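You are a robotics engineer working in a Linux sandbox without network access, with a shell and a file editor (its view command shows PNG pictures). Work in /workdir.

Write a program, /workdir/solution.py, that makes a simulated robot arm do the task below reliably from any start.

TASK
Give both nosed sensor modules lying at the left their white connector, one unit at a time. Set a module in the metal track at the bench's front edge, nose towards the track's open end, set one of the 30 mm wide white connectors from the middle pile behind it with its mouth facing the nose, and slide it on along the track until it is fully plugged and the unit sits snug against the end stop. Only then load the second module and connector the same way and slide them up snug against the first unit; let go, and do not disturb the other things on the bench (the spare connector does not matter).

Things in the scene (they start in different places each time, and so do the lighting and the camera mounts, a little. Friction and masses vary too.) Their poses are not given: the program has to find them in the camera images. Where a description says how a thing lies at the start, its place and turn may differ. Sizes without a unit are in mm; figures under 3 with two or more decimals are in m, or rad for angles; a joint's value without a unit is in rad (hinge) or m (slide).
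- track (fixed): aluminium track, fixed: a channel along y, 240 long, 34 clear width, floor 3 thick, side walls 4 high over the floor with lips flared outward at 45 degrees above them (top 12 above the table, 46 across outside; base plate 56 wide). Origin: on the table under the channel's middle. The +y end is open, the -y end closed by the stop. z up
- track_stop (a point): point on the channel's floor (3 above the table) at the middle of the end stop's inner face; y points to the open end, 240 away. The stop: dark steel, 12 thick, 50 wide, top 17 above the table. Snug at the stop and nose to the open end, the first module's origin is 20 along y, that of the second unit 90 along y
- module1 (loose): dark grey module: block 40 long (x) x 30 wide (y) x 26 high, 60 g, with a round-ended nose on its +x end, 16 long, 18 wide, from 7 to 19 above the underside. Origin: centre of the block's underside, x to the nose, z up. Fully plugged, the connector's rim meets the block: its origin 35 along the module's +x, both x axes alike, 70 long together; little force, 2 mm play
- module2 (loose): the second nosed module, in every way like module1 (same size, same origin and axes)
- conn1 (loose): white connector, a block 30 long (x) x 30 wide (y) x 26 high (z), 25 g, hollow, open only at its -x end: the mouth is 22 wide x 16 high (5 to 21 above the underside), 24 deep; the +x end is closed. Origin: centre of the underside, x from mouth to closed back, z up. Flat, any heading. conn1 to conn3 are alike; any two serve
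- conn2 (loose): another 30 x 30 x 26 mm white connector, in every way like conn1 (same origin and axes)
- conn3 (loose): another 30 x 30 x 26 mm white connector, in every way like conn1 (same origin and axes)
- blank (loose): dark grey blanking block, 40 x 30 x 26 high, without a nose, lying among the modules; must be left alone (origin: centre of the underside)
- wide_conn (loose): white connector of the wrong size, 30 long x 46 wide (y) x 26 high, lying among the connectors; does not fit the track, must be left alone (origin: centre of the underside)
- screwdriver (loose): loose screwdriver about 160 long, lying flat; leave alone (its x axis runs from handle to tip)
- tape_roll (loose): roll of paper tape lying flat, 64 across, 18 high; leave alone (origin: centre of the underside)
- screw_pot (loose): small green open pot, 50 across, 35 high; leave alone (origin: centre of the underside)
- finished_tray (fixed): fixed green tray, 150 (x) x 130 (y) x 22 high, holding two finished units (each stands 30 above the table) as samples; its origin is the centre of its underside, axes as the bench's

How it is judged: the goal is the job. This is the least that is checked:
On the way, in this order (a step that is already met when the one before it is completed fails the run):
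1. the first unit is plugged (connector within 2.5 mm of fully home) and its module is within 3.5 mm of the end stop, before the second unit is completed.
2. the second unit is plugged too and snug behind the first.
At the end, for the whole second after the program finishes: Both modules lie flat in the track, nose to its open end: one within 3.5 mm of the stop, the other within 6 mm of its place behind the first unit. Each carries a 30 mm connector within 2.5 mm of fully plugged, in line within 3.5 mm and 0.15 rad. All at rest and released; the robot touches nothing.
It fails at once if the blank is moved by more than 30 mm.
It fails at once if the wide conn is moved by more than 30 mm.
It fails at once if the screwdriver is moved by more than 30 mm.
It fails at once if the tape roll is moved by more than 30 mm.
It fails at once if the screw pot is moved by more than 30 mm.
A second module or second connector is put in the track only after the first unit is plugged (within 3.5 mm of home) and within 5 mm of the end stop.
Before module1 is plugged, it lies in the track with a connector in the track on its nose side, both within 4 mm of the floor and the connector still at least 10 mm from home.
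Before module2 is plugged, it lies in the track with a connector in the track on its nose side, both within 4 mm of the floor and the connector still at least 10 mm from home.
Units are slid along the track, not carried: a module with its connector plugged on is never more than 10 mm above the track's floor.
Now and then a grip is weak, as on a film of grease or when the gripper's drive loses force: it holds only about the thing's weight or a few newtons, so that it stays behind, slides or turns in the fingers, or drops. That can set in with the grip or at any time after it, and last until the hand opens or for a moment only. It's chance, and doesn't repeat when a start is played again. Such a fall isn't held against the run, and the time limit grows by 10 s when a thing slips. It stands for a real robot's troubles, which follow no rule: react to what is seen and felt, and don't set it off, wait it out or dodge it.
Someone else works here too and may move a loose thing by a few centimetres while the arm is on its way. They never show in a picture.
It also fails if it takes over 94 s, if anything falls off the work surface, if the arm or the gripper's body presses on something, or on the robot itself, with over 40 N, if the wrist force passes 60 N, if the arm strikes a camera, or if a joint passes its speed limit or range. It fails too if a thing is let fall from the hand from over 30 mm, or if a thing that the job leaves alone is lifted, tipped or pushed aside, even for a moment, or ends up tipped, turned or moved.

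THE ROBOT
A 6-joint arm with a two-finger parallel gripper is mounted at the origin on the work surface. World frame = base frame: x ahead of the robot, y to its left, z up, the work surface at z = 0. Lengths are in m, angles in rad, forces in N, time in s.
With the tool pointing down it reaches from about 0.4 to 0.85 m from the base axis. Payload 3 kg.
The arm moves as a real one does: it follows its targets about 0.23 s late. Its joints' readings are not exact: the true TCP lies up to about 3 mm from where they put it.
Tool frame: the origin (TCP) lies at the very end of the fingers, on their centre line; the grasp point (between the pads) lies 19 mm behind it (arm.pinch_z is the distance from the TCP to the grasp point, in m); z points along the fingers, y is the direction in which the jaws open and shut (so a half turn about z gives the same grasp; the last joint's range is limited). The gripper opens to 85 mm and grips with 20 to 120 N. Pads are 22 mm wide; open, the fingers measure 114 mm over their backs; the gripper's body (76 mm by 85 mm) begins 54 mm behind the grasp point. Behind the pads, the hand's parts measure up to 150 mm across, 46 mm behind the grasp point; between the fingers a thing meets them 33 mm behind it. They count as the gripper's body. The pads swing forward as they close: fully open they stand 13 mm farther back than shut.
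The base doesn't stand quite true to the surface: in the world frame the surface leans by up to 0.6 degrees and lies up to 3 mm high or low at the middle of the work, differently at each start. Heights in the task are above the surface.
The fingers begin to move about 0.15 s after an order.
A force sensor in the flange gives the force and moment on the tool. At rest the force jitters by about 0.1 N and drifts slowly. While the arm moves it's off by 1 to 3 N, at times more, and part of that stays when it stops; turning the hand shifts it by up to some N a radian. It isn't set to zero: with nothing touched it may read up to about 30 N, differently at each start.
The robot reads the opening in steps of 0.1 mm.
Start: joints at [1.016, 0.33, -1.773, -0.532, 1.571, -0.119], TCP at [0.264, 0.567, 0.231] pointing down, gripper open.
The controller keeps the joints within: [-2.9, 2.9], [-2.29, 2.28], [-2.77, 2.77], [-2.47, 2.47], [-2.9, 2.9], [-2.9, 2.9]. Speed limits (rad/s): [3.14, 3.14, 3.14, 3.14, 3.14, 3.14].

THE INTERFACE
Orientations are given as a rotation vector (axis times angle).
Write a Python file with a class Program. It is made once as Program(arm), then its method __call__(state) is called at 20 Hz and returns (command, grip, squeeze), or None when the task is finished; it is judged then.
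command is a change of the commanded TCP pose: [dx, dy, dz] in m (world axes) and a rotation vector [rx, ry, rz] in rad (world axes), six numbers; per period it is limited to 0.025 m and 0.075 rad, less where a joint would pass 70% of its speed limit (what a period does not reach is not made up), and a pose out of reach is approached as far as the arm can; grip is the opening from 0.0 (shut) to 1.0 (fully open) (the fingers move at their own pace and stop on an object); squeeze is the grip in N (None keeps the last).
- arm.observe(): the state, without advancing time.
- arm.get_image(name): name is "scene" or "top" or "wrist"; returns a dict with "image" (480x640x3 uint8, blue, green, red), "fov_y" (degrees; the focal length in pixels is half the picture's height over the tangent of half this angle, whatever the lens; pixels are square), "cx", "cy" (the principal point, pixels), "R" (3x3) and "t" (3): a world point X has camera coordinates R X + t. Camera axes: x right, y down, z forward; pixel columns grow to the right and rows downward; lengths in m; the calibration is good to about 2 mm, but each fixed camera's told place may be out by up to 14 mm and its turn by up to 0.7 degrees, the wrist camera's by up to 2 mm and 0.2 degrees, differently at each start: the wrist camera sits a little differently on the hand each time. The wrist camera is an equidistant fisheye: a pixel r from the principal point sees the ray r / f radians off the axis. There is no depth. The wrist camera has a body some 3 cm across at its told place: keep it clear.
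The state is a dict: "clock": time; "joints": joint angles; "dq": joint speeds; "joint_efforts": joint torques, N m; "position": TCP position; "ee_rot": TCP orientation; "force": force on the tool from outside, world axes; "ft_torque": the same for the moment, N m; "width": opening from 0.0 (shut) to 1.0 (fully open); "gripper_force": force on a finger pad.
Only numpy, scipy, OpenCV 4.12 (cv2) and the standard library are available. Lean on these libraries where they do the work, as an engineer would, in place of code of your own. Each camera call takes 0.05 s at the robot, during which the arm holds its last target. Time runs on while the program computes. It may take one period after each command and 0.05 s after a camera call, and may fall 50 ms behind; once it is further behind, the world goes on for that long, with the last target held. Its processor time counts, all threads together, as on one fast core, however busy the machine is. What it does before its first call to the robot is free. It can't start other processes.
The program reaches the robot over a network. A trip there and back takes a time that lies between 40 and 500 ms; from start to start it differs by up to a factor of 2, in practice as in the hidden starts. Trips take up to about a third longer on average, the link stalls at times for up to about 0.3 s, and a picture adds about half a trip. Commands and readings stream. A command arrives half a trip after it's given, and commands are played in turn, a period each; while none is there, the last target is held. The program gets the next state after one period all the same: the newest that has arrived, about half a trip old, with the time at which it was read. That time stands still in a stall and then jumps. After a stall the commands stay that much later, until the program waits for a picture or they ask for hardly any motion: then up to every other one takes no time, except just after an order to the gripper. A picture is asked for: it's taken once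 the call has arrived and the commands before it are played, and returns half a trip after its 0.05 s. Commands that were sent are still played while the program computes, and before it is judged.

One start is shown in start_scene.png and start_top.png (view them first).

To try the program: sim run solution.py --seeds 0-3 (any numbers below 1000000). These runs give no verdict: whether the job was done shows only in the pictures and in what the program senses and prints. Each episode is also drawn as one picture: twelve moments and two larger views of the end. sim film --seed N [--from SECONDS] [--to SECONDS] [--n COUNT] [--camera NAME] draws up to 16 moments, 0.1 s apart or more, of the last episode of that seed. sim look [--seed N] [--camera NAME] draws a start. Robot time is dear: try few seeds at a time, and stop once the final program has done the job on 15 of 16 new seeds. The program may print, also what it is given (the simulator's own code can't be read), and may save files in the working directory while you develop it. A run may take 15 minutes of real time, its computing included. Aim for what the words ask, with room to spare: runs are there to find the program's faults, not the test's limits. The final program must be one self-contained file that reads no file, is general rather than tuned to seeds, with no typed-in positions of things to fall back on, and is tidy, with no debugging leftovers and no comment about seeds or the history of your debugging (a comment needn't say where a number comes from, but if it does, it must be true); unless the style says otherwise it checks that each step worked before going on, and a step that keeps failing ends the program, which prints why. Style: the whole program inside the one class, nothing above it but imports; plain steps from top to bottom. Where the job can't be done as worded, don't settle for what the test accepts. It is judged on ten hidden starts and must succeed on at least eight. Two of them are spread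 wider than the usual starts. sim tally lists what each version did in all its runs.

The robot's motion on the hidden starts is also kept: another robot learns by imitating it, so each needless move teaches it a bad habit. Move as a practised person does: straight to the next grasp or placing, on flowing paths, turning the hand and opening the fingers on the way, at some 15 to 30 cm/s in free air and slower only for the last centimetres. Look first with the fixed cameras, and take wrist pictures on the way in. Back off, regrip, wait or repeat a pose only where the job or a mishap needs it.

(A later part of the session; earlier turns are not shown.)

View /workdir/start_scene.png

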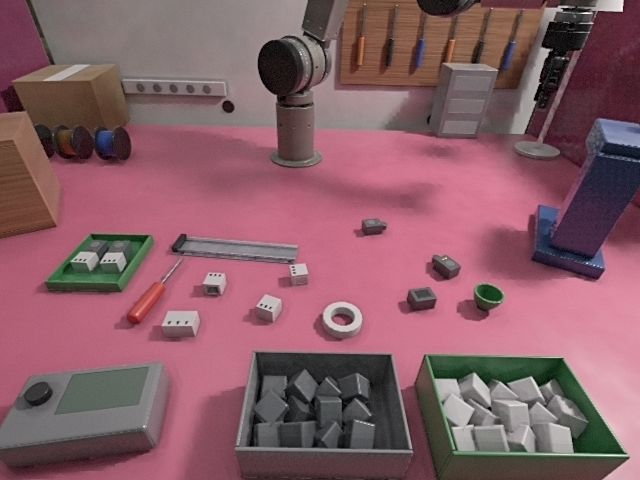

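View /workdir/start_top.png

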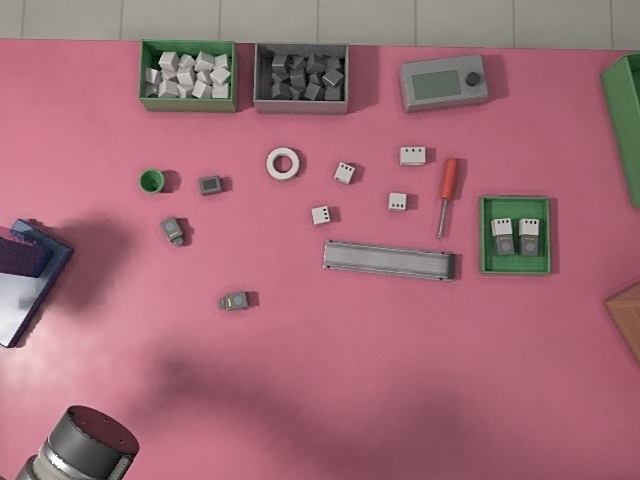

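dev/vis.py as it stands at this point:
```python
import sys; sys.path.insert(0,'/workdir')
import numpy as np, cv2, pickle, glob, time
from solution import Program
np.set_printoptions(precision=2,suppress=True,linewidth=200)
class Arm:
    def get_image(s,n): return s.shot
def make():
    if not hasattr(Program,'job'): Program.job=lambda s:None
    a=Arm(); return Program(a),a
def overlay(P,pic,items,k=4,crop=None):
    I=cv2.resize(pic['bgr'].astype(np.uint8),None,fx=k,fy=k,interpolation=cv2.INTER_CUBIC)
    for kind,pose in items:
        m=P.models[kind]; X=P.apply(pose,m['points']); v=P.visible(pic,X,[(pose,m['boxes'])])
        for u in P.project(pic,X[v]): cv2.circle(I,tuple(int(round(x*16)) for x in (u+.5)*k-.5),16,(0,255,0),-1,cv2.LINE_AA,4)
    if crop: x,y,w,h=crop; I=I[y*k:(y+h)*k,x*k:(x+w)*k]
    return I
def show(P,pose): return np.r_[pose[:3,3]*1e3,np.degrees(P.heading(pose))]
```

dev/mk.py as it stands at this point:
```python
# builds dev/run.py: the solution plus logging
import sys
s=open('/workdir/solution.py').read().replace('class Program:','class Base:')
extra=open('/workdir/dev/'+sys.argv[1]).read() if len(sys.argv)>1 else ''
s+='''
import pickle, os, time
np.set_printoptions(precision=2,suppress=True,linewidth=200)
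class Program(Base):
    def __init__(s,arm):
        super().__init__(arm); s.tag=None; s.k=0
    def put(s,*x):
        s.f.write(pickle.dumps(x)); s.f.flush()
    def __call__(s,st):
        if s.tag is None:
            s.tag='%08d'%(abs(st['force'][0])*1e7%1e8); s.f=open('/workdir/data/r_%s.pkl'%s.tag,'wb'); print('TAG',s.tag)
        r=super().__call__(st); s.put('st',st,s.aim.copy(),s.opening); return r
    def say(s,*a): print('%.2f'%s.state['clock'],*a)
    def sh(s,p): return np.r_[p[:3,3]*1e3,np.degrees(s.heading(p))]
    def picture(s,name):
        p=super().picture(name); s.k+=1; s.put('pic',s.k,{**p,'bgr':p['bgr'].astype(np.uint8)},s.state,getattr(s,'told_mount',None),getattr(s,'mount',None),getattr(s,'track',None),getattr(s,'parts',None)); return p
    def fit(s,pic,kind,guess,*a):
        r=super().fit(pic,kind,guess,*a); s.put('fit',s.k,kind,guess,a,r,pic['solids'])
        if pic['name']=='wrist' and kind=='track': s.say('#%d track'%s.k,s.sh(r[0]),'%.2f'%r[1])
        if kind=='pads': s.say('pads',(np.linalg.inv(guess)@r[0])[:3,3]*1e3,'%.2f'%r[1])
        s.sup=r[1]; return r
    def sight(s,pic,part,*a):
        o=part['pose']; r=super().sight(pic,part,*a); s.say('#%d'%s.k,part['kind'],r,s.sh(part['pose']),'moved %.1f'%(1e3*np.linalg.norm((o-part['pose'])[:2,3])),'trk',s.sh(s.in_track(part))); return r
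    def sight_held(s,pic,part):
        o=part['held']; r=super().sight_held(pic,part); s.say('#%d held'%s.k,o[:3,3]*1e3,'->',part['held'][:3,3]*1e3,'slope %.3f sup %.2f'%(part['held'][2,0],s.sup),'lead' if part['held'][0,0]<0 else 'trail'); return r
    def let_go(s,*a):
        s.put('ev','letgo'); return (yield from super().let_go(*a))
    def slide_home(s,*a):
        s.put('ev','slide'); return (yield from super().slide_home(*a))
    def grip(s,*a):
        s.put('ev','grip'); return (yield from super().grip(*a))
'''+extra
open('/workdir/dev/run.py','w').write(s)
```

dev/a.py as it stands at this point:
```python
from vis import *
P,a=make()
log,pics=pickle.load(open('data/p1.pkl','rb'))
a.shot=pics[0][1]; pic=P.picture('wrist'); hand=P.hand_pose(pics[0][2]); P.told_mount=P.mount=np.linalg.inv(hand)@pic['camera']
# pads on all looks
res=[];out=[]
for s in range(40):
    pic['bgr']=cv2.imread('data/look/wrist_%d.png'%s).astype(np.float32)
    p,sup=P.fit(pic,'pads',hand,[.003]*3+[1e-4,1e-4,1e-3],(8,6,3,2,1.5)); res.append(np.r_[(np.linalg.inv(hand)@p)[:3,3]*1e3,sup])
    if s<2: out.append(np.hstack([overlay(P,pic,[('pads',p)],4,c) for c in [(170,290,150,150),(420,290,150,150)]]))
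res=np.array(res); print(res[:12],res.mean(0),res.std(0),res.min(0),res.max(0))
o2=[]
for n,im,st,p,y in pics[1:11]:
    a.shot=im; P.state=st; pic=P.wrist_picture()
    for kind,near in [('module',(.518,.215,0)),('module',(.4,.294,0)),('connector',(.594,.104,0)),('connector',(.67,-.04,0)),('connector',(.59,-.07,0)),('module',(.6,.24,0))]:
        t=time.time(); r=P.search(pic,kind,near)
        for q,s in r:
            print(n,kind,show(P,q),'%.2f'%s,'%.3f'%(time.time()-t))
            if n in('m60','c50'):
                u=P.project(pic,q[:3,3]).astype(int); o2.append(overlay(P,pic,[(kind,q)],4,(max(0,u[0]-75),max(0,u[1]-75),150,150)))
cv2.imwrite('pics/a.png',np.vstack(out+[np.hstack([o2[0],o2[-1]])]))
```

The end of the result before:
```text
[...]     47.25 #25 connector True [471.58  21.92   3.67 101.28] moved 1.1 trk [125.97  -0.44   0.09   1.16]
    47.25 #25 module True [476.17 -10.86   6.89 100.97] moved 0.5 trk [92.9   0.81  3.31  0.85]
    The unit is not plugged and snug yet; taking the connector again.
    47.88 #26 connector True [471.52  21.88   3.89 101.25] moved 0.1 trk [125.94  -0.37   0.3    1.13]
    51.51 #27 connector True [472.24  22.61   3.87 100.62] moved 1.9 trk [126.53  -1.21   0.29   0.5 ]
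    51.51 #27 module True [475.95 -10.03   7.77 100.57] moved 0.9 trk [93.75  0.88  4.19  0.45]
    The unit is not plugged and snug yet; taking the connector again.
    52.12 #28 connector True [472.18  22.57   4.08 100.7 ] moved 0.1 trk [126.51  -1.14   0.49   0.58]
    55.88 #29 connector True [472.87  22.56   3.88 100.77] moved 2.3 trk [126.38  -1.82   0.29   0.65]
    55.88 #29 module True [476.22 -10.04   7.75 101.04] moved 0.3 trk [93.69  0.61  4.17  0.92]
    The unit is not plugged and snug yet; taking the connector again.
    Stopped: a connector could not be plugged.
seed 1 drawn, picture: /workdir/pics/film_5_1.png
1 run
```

```bash
cd /workdir; cat >> dev/vis.py <<'E'
def load(tag):
    f=open(tag if '/' in tag else '/workdir/data/r_%s.pkl'%tag,'rb'); R=[]
    while True:
        try: R.append(pickle.load(f))
        except Exception: break
    return R
def pics_of(R):
    D={}
    for r in R:
        if r[0]=='pic':
            p=dict(r[2]); p['bgr']=p['bgr'].astype(np.float32); p['st']=r[3]; p['track']=r[6]; p['parts']=r[7]; p['fits']=[]
            if r[4] is not None: p['hand']=p['camera']@np.linalg.inv(r[4]); p['camera']=p['hand']@r[5]
            D[r[1]]=p
        if r[0]=='fit': D[r[1]]['fits'].append(r[2:]); 
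        if r[0]=='fit' and not D[r[1]]['solids']: D[r[1]]['solids']=r[6][:1]
    return D
E
cat > dev/ov.py <<'E'
from vis import *
P,a=make(); D=pics_of(load(sys.argv[1])); out=[]
for k in map(int,sys.argv[2:]):
    p=D[k]; out.append(overlay(P,p,[(f[0],f[3][0]) for f in p['fits'] if f[3][1]>0.6],3,(245,190,210,250))); cv2.putText(out[-1],str(k),(5,25),0,1,(0,0,0),2)
    print(k,[(f[0],round(float(f[3][1]),2)) for f in p['fits']])
while len(out)%3: out.append(out[0]*0)
cv2.imwrite('pics/a.png',np.vstack([np.hstack(out[i:i+3]) for i in range(0,len(out),3)]))
E
python3 dev/ov.py 09654315 6 9 10 17 22 23
```

View /workdir/pics/a.png

View /workdir/pics/film_5_1.png

```text
6 [('module', 0.72), ('track', 1.0)]
9 [('connector', 0.74), ('track', 0.97)]
10 [('connector', 0.92), ('module', 0.88)]
17 [('module', 0.62), ('module', 0.43)]
22 [('connector', 0.78), ('track', 0.98)]
23 [('connector', 0.84), ('connector', 0.71), ('module', 0.86), ('module', 0.47)]
```

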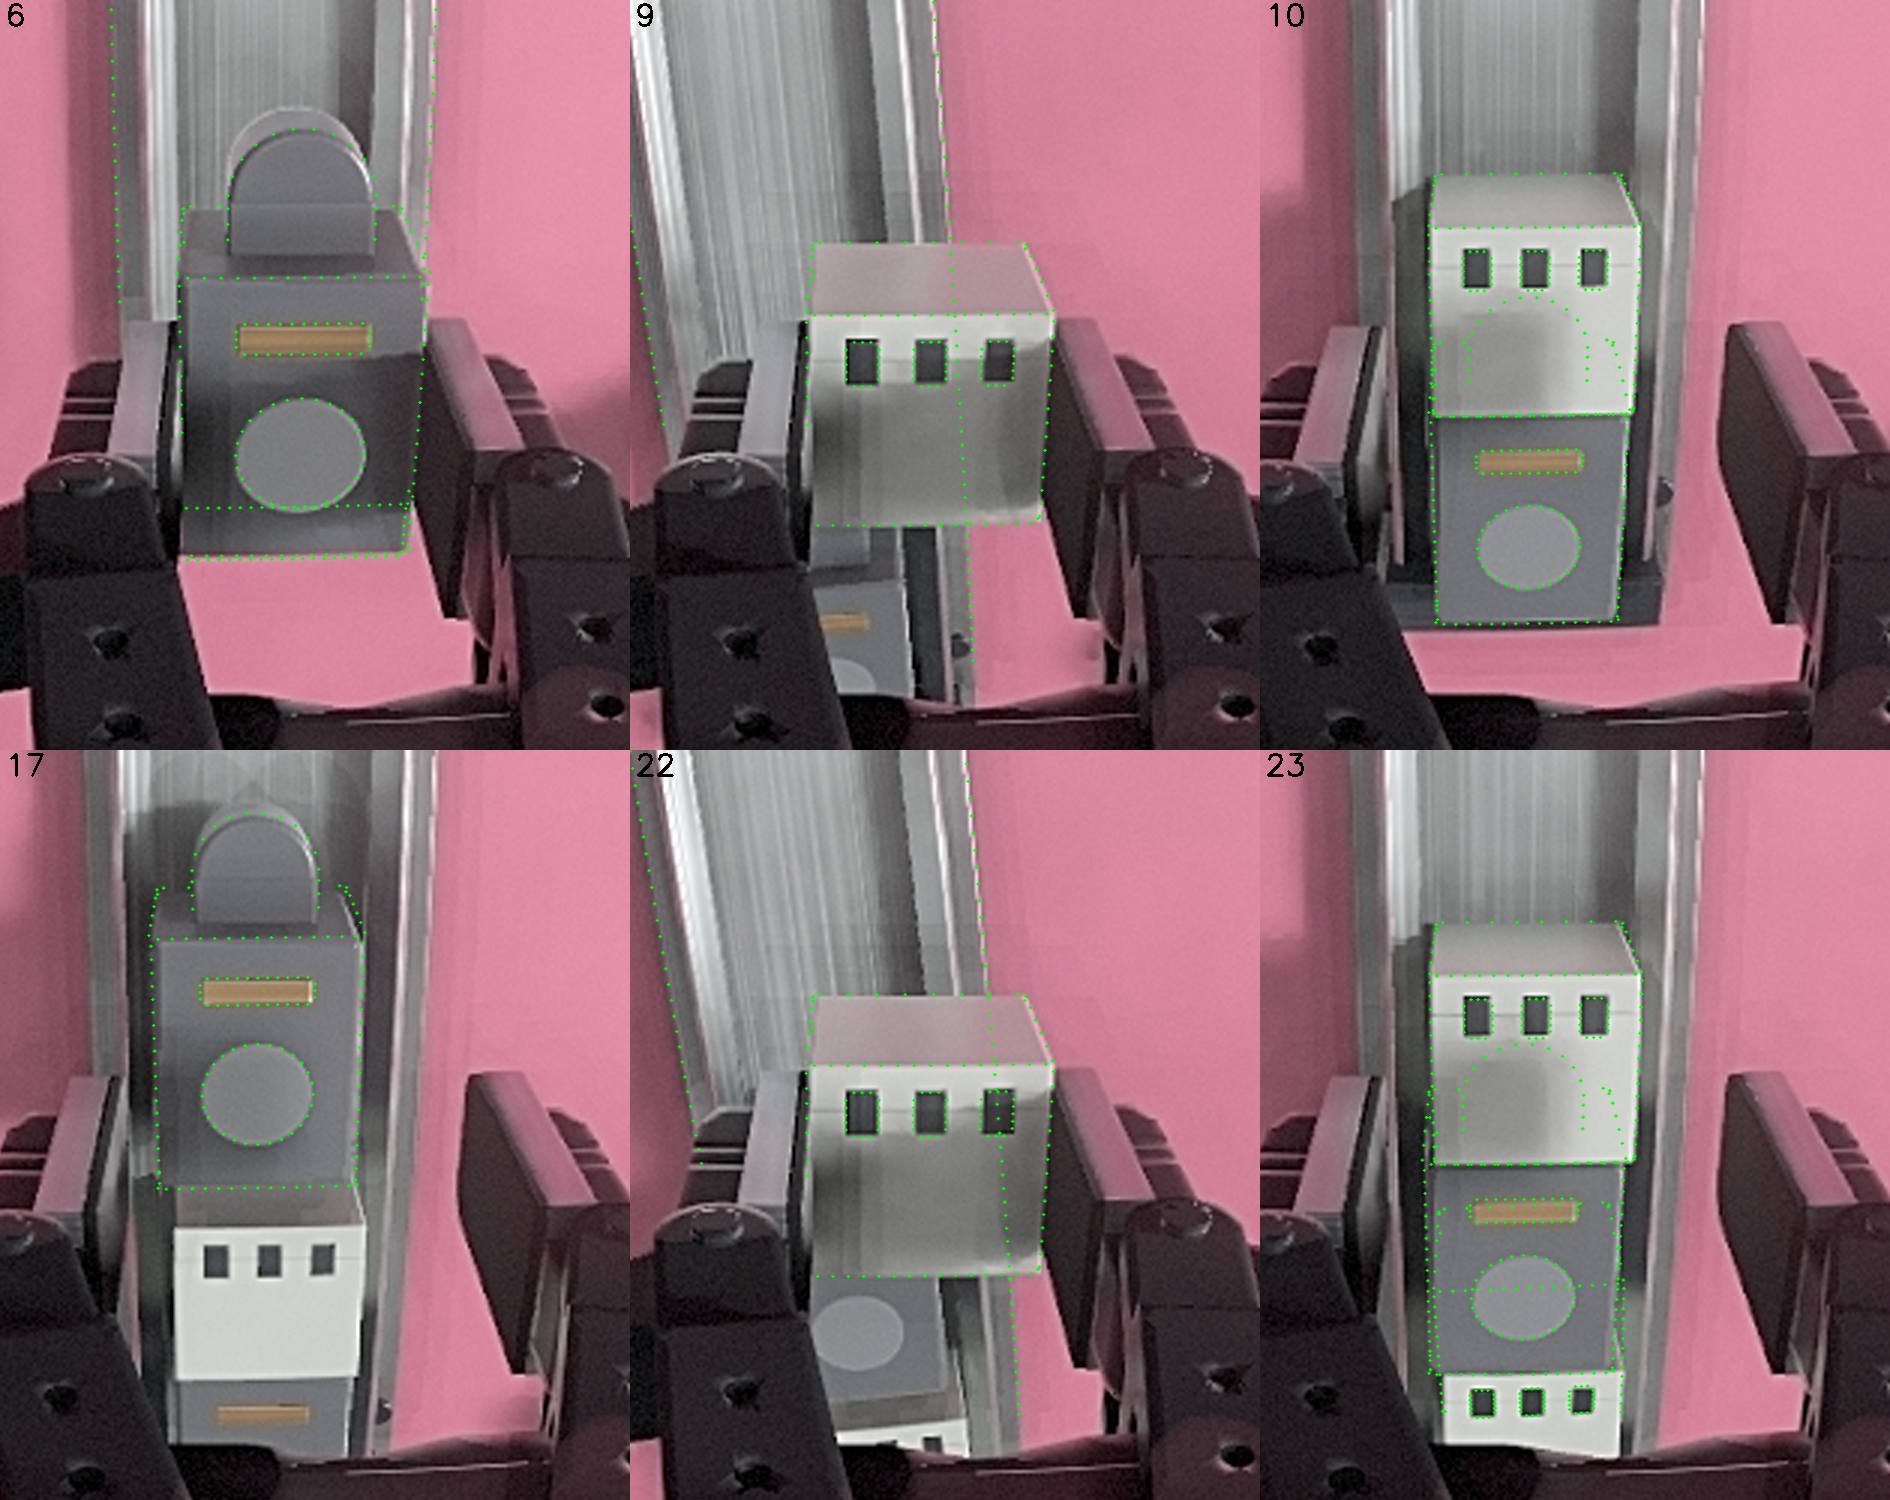

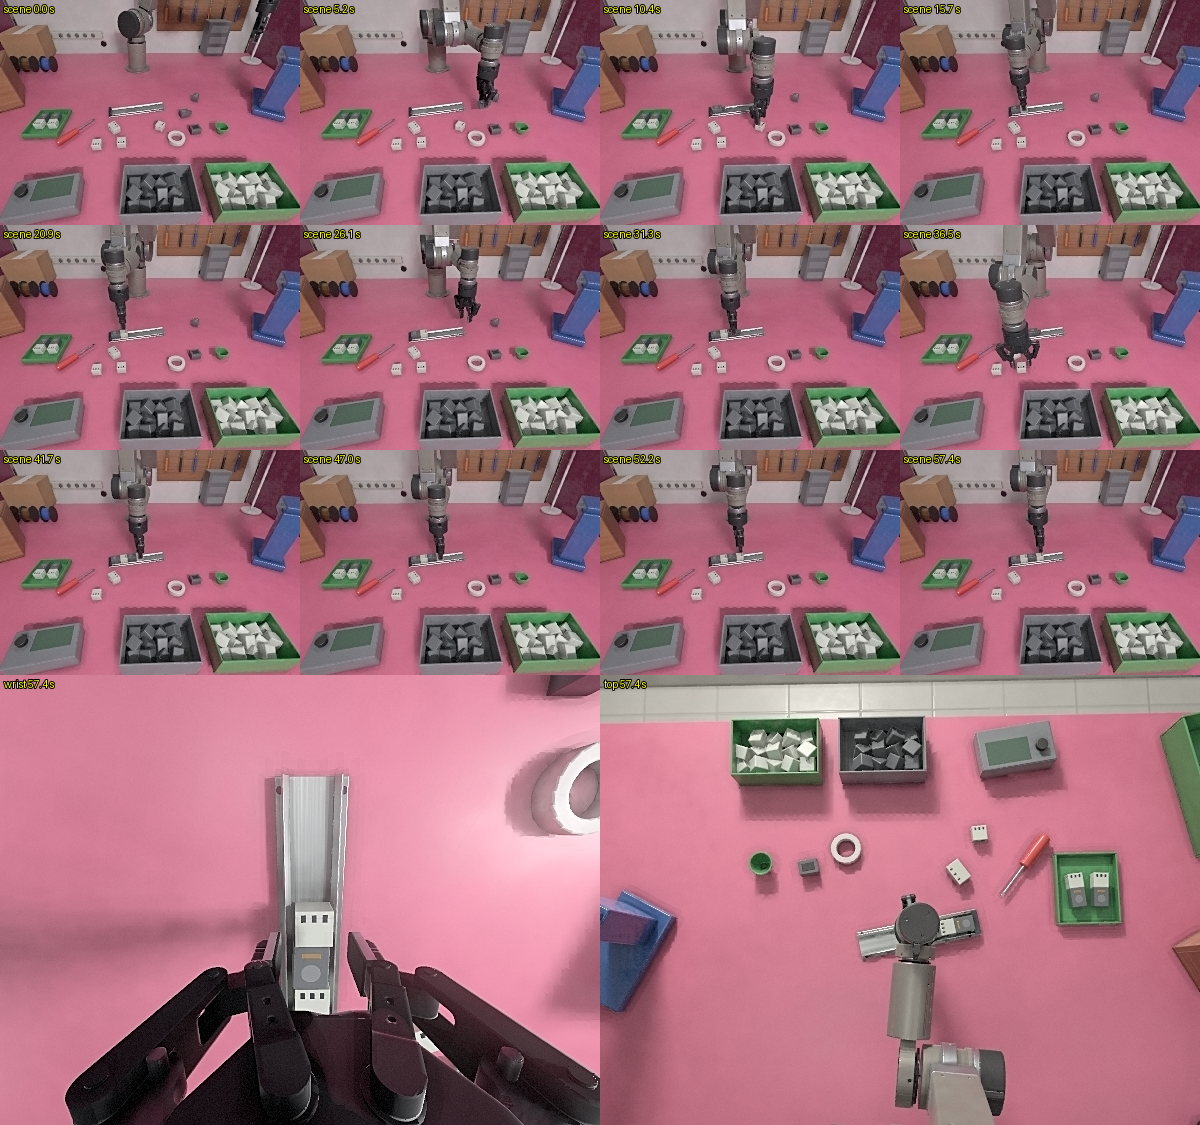

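```bash
cd /workdir; cat > dev/tr.py <<'E'
from vis import *
P,a=make(); R=load(sys.argv[1]); t0,t1=map(float,sys.argv[2:4]); step=int(sys.argv[4]) if len(sys.argv)>4 else 2
T=[r for r in R if r[0]=='pic'][-1][6]; Ti=np.linalg.inv(T); n=0; f0=None
for r in R:
    if r[0]=='st':
        st=r[1]; t=st['clock']; n+=1
        if t0<t<t1 and n%step==0:
            if f0 is None: f0=st['force']
            H=P.hand_pose(st)
            print('%.2f'%t,'aim',P.apply(Ti,r[2][:3])*1e3,'pos',P.apply(Ti,st['position'])*1e3,'F',Ti[:3,:3]@(st['force']-f0),'tilt',H[:2,2]*1e3,'w %.1f %.0f g %.1f'%(st['width']*85,r[3]*1e3,st['gripper_force']))
    elif r[0] in('ev','pic') and 't' in dir() and t0<t<t1: print(r[:2])
E
python3 dev/tr.py 09654315 9.7 16.4
```

```text
9.72 aim [ 184.08 -136.31   46.8 ] pos [ 142.3  -103.71   50.41] F [0. 0. 0.] tilt [2.49 1.22] w 44.0 44 g 0.0
('pic', 8)
('ev', 'grip')
9.96 aim [ 184.22 -136.43   45.42] pos [ 172.95 -129.15   49.97] F [-0.46  0.11 -1.28] tilt [2.44 1.36] w 44.0 44 g 0.0
10.05 aim [ 184.78 -136.92   39.  ] pos [ 177.01 -132.42   49.77] F [-0.11 -0.95  0.35] tilt [2.48 1.38] w 44.0 44 g 0.0
10.15 aim [ 185.41 -137.47   29.46] pos [ 180.05 -134.55   48.73] F [-0.42 -0.33  0.52] tilt [2.08 1.37] w 44.0 44 g 0.0
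10.26 aim [ 185.6  -137.65   21.44] pos [ 182.45 -134.85   44.54] F [-0.44 -0.39  1.11] tilt [-3.02  1.16] w 44.0 44 g 0.0
10.35 aim [ 185.61 -137.65   14.85] pos [ 183.94 -134.93   38.44] F [-0.77  0.23  0.39] tilt [-6.32  1.  ] w 44.0 44 g 0.0
10.45 aim [ 185.61 -137.65   10.64] pos [ 184.89 -136.29   31.69] F [ 0.36 -0.34  1.02] tilt [-3.52  1.12] w 44.0 44 g 0.0
10.56 aim [ 185.61 -137.65    9.42] pos [ 185.46 -136.98   23.9 ] F [-0.43  0.15 -0.76] tilt [-2.22  1.18] w 44.0 44 g 0.0
10.66 aim [ 185.61 -137.65    9.37] pos [ 185.7  -137.31   17.74] F [-0.34  0.16 -0.04] tilt [-1.41  1.22] w 44.0 44 g 0.0
10.75 aim [ 185.61 -137.65    9.37] pos [ 185.78 -137.49   13.83] F [-0.21 -0.1  -0.47] tilt [-0.85  1.25] w 44.0 0 g 0.0
10.86 aim [ 185.61 -137.65    9.37] pos [ 185.82 -137.67   11.46] F [ 0.59 -0.65  0.15] tilt [-0.21  1.29] w 44.0 0 g 0.0
10.96 aim [ 185.61 -137.65    9.37] pos [ 185.82 -137.79   10.57] F [ 0.29 -0.33 -0.28] tilt [0.25 1.31] w 44.0 0 g 0.0
11.06 aim [ 185.61 -137.65    9.37] pos [ 185.83 -137.86   10.2 ] F [ 0.31 -0.35 -0.47] tilt [0.5  1.32] w 32.0 0 g 0.0
11.16 aim [ 185.61 -137.65   10.76] pos [ 185.8  -138.1    10.36] F [ 0.1  -0.11 -1.1 ] tilt [1.28 1.35] w 29.3 0 g 21.2
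11.25 aim [ 185.61 -137.65   17.76] pos [ 185.8  -138.09   10.35] F [-0.    0.11 -0.75] tilt [1.26 1.35] w 29.3 0 g 21.2
11.35 aim [ 185.61 -137.65   30.37] pos [ 185.81 -138.08   10.35] F [-0.2  -0.02 -1.13] tilt [1.25 1.35] w 29.3 0 g 21.2
11.44 aim [ 185.38 -137.32   44.15] pos [ 185.8  -138.08   10.41] F [-0.45  0.49 -2.68] tilt [1.29 1.36] w 29.3 0 g 21.2
11.56 aim [ 181.57 -132.04   54.68] pos [ 185.72 -138.72   17.34] F [ 0.17  0.52 -1.88] tilt [1.5  1.37] w 29.3 0 g 21.2
11.64 aim [ 170.39 -116.52   58.49] pos [ 185.59 -139.74   27.11] F [-0.63  0.13 -1.2 ] tilt [3.41 1.46] w 29.3 0 g 21.2
11.76 aim [154.6  -94.62  58.11] pos [ 185.56 -139.98   42.3 ] F [-0.37 -1.02 -0.97] tilt [7.83 1.69] w 29.3 0 g 21.2
11.86 aim [138.24 -71.92  57.2 ] pos [ 183.86 -133.63   51.63] F [ 1.14 -0.97 -0.14] tilt [8.23 1.7 ] w 29.3 0 g 21.2
11.96 aim [121.87 -49.21  56.29] pos [ 175.1  -118.48   54.45] F [ 0.63 -1.58 -0.32] tilt [-1.44  1.27] w 29.3 0 g 21.2
12.05 aim [105.7  -26.78  55.39] pos [ 162.85 -102.27   56.18] F [ 0.41 -1.98 -0.42] tilt [-1.56  1.29] w 29.3 0 g 21.2
12.15 aim [92.74 -8.79 54.67] pos [147.48 -82.01  56.44] F [ 0.86 -1.72 -1.24] tilt [-1.81  1.35] w 29.3 0 g 21.2
12.26 aim [86.98 -0.81 54.35] pos [129.95 -58.71  55.89] F [ 2.03 -1.44 -0.7 ] tilt [-1.98  1.43] w 29.3 0 g 21.2
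12.35 aim [86.21  0.27 54.31] pos [115.77 -39.54  55.24] F [ 0.19 -1.56 -1.59] tilt [-2.09  1.52] w 29.3 0 g 21.2
('pic', 9)
12.57 aim [86.2   0.26 53.42] pos [ 94.92 -10.2   54.41] F [ 2.13 -1.4  -0.28] tilt [-2.16  1.66] w 29.3 0 g 21.2
12.68 aim [86.17  0.22 48.92] pos [91.71 -5.45 54.39] F [ 1.54 -1.64 -0.33] tilt [-1.83  1.64] w 29.3 0 g 21.2
12.79 aim [86.1   0.15 40.81] pos [89.49 -2.83 54.37] F [ 1.76 -1.32 -1.12] tilt [-0.79  1.45] w 29.3 0 g 21.2
12.89 aim [86.03  0.08 32.25] pos [87.65 -2.72 55.31] F [ 1.64 -2.51 -0.38] tilt [5.22 0.32] w 29.3 0 g 21.2
12.98 aim [85.99  0.04 25.69] pos [86.69 -2.43 51.9 ] F [ 0.26 -2.33 -0.1 ] tilt [6.63 0.02] w 29.3 0 g 21.2
13.08 aim [85.98  0.03 21.42] pos [86.28 -1.66 44.42] F [ 2.35 -1.82 -0.43] tilt [4.48 0.44] w 29.3 0 g 21.2
13.18 aim [85.98  0.03 18.02] pos [86.17 -0.91 36.31] F [ 2.03 -1.61 -0.5 ] tilt [2.13 0.9 ] w 29.3 0 g 21.2
13.28 aim [85.98  0.03 15.6 ] pos [86.29 -0.1  29.31] F [ 2.28 -2.52 -0.28] tilt [-0.02  1.31] w 29.3 0 g 21.2
13.38 aim [85.98  0.03 14.77] pos [86.49  0.63 23.82] F [ 1.62 -1.74 -0.42] tilt [-1.69  1.62] w 29.3 0 g 21.2
('ev', 'slide')
13.49 aim [85.92  0.03 14.72] pos [86.72  1.29 19.35] F [ 1.75 -1.47 -0.2 ] tilt [-3.02  1.9 ] w 29.3 0 g 21.2
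13.59 aim [84.98  0.02 14.71] pos [86.88  1.7  16.66] F [ 0.85 -3.3  -0.73] tilt [-3.79  2.07] w 29.3 0 g 21.2
13.69 aim [82.42  0.02 14.69] pos [86.89  1.7  15.45] F [ 2.02 -3.28 -0.35] tilt [-3.45  2.  ] w 29.3 0 g 21.2
13.79 aim [78.98  0.02 14.67] pos [86.55  1.23 14.93] F [ 2.16 -2.32 -1.46] tilt [-3.1   1.92] w 29.3 0 g 21.2
13.88 aim [75.48  0.02 14.65] pos [85.11  0.7  14.99] F [ 1.91 -1.63 -1.06] tilt [-1.89  1.69] w 29.3 0 g 21.2
13.99 aim [71.98  0.02 14.63] pos [82.42  0.08 15.31] F [ 1.51 -2.38 -0.63] tilt [-0.05  1.33] w 29.3 0 g 21.2
14.09 aim [68.48  0.01 14.6 ] pos [79.26 -0.5  15.76] F [ 2.47 -1.7  -0.62] tilt [2.09 0.88] w 29.3 0 g 21.2
14.19 aim [64.98  0.01 14.58] pos [75.78 -1.06 16.27] F [ 1.91 -2.55 -0.53] tilt [4.35 0.38] w 29.3 0 g 21.1
14.29 aim [61.52  0.01 14.56] pos [72.26 -1.37 16.51] F [ 2.64 -1.18 -0.64] tilt [5.47 0.11] w 29.3 0 g 21.1
14.38 aim [58.72  0.   14.54] pos [69.3  -0.87 15.92] F [ 1.97 -0.92 -1.38] tilt [3.13 0.61] w 29.3 0 g 21.1
14.48 aim [57.44  0.   14.53] pos [65.91 -0.69 15.67] F [ 2.36 -1.04 -1.4 ] tilt [2.11 0.83] w 29.3 0 g 21.1
14.59 aim [57.26  0.   14.53] pos [62.51 -0.52 15.45] F [ 2.67 -2.21 -0.97] tilt [1.29 1.01] w 29.3 0 g 21.1
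14.68 aim [56.86  0.   14.53] pos [60.25 -0.43 15.32] F [ 2.27 -1.88 -0.68] tilt [0.83 1.13] w 29.3 0 g 21.2
14.78 aim [56.46  0.   14.53] pos [58.79 -0.36 15.25] F [ 2.02 -1.82 -1.12] tilt [0.54 1.2 ] w 29.3 0 g 21.2
14.88 aim [56.06  0.   14.53] pos [57.9  -0.32 15.2 ] F [ 2.52 -1.88 -0.87] tilt [0.35 1.25] w 29.3 0 g 21.2
14.99 aim [55.66  0.   14.53] pos [57.23 -0.29 15.16] F [ 2.28 -1.65 -0.62] tilt [0.18 1.28] w 29.3 0 g 21.2
15.08 aim [55.26  0.   14.53] pos [56.81 -0.27 15.13] F [ 1.68 -1.47 -0.7 ] tilt [0.1  1.31] w 29.3 0 g 21.2
15.18 aim [54.86  0.   14.53] pos [56.39 -0.26 15.12] F [ 1.71 -1.37 -0.73] tilt [0.05 1.34] w 29.3 0 g 21.2
15.28 aim [54.46  0.   14.53] pos [55.98 -0.26 15.12] F [ 2.47 -1.3  -1.26] tilt [0.04 1.35] w 29.3 0 g 21.2
15.39 aim [54.06  0.   14.53] pos [55.88 -0.25 15.05] F [ 5.08 -1.26 -0.32] tilt [-0.2   1.53] w 29.3 0 g 21.2
('ev', 'letgo')
15.48 aim [55.76  0.   14.53] pos [55.76 -0.23 15.  ] F [ 9.72 -1.48  1.2 ] tilt [-0.34  1.77] w 29.3 44 g 21.4
15.53 aim [55.76  0.   14.53] pos [55.73 -0.23 14.97] F [11.68 -1.55  1.21] tilt [-0.44  1.89] w 29.3 44 g 21.4
15.69 aim [55.76  0.   14.79] pos [55.71 -0.21 14.91] F [14.36 -1.77  2.12] tilt [-0.64  2.05] w 29.3 44 g 21.5
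15.79 aim [55.76  0.   18.54] pos [55.37 -0.13 14.94] F [ 2.13 -1.69 -0.78] tilt [-0.7   1.52] w 41.2 44 g 0.0
15.89 aim [55.76  0.   28.79] pos [55.36 -0.13 14.94] F [ 2.24 -1.26 -1.31] tilt [-0.7  1.5] w 44.0 44 g 0.0
15.99 aim [55.76  0.   41.23] pos [55.38 -0.1  14.9 ] F [ 1.73 -1.66 -0.31] tilt [-0.86  1.56] w 44.0 44 g 0.0
16.09 aim [55.77  0.   48.48] pos [55.7   0.62 15.94] F [ 0.97 -1.19 -1.59] tilt [-5.15  2.65] w 44.0 44 g 0.0
16.18 aim [55.77  0.   50.05] pos [55.21 -0.46 22.59] F [ 2.33 -0.96 -0.81] tilt [-2.67  2.02] w 44.0 44 g 0.0
('pic', 10)
16.28 aim [55.78 -0.   50.09] pos [54.67 -1.64 33.38] F [ 1.78 -2.01 -1.16] tilt [-0.05  1.34] w 44.0 44 g 0.0
```

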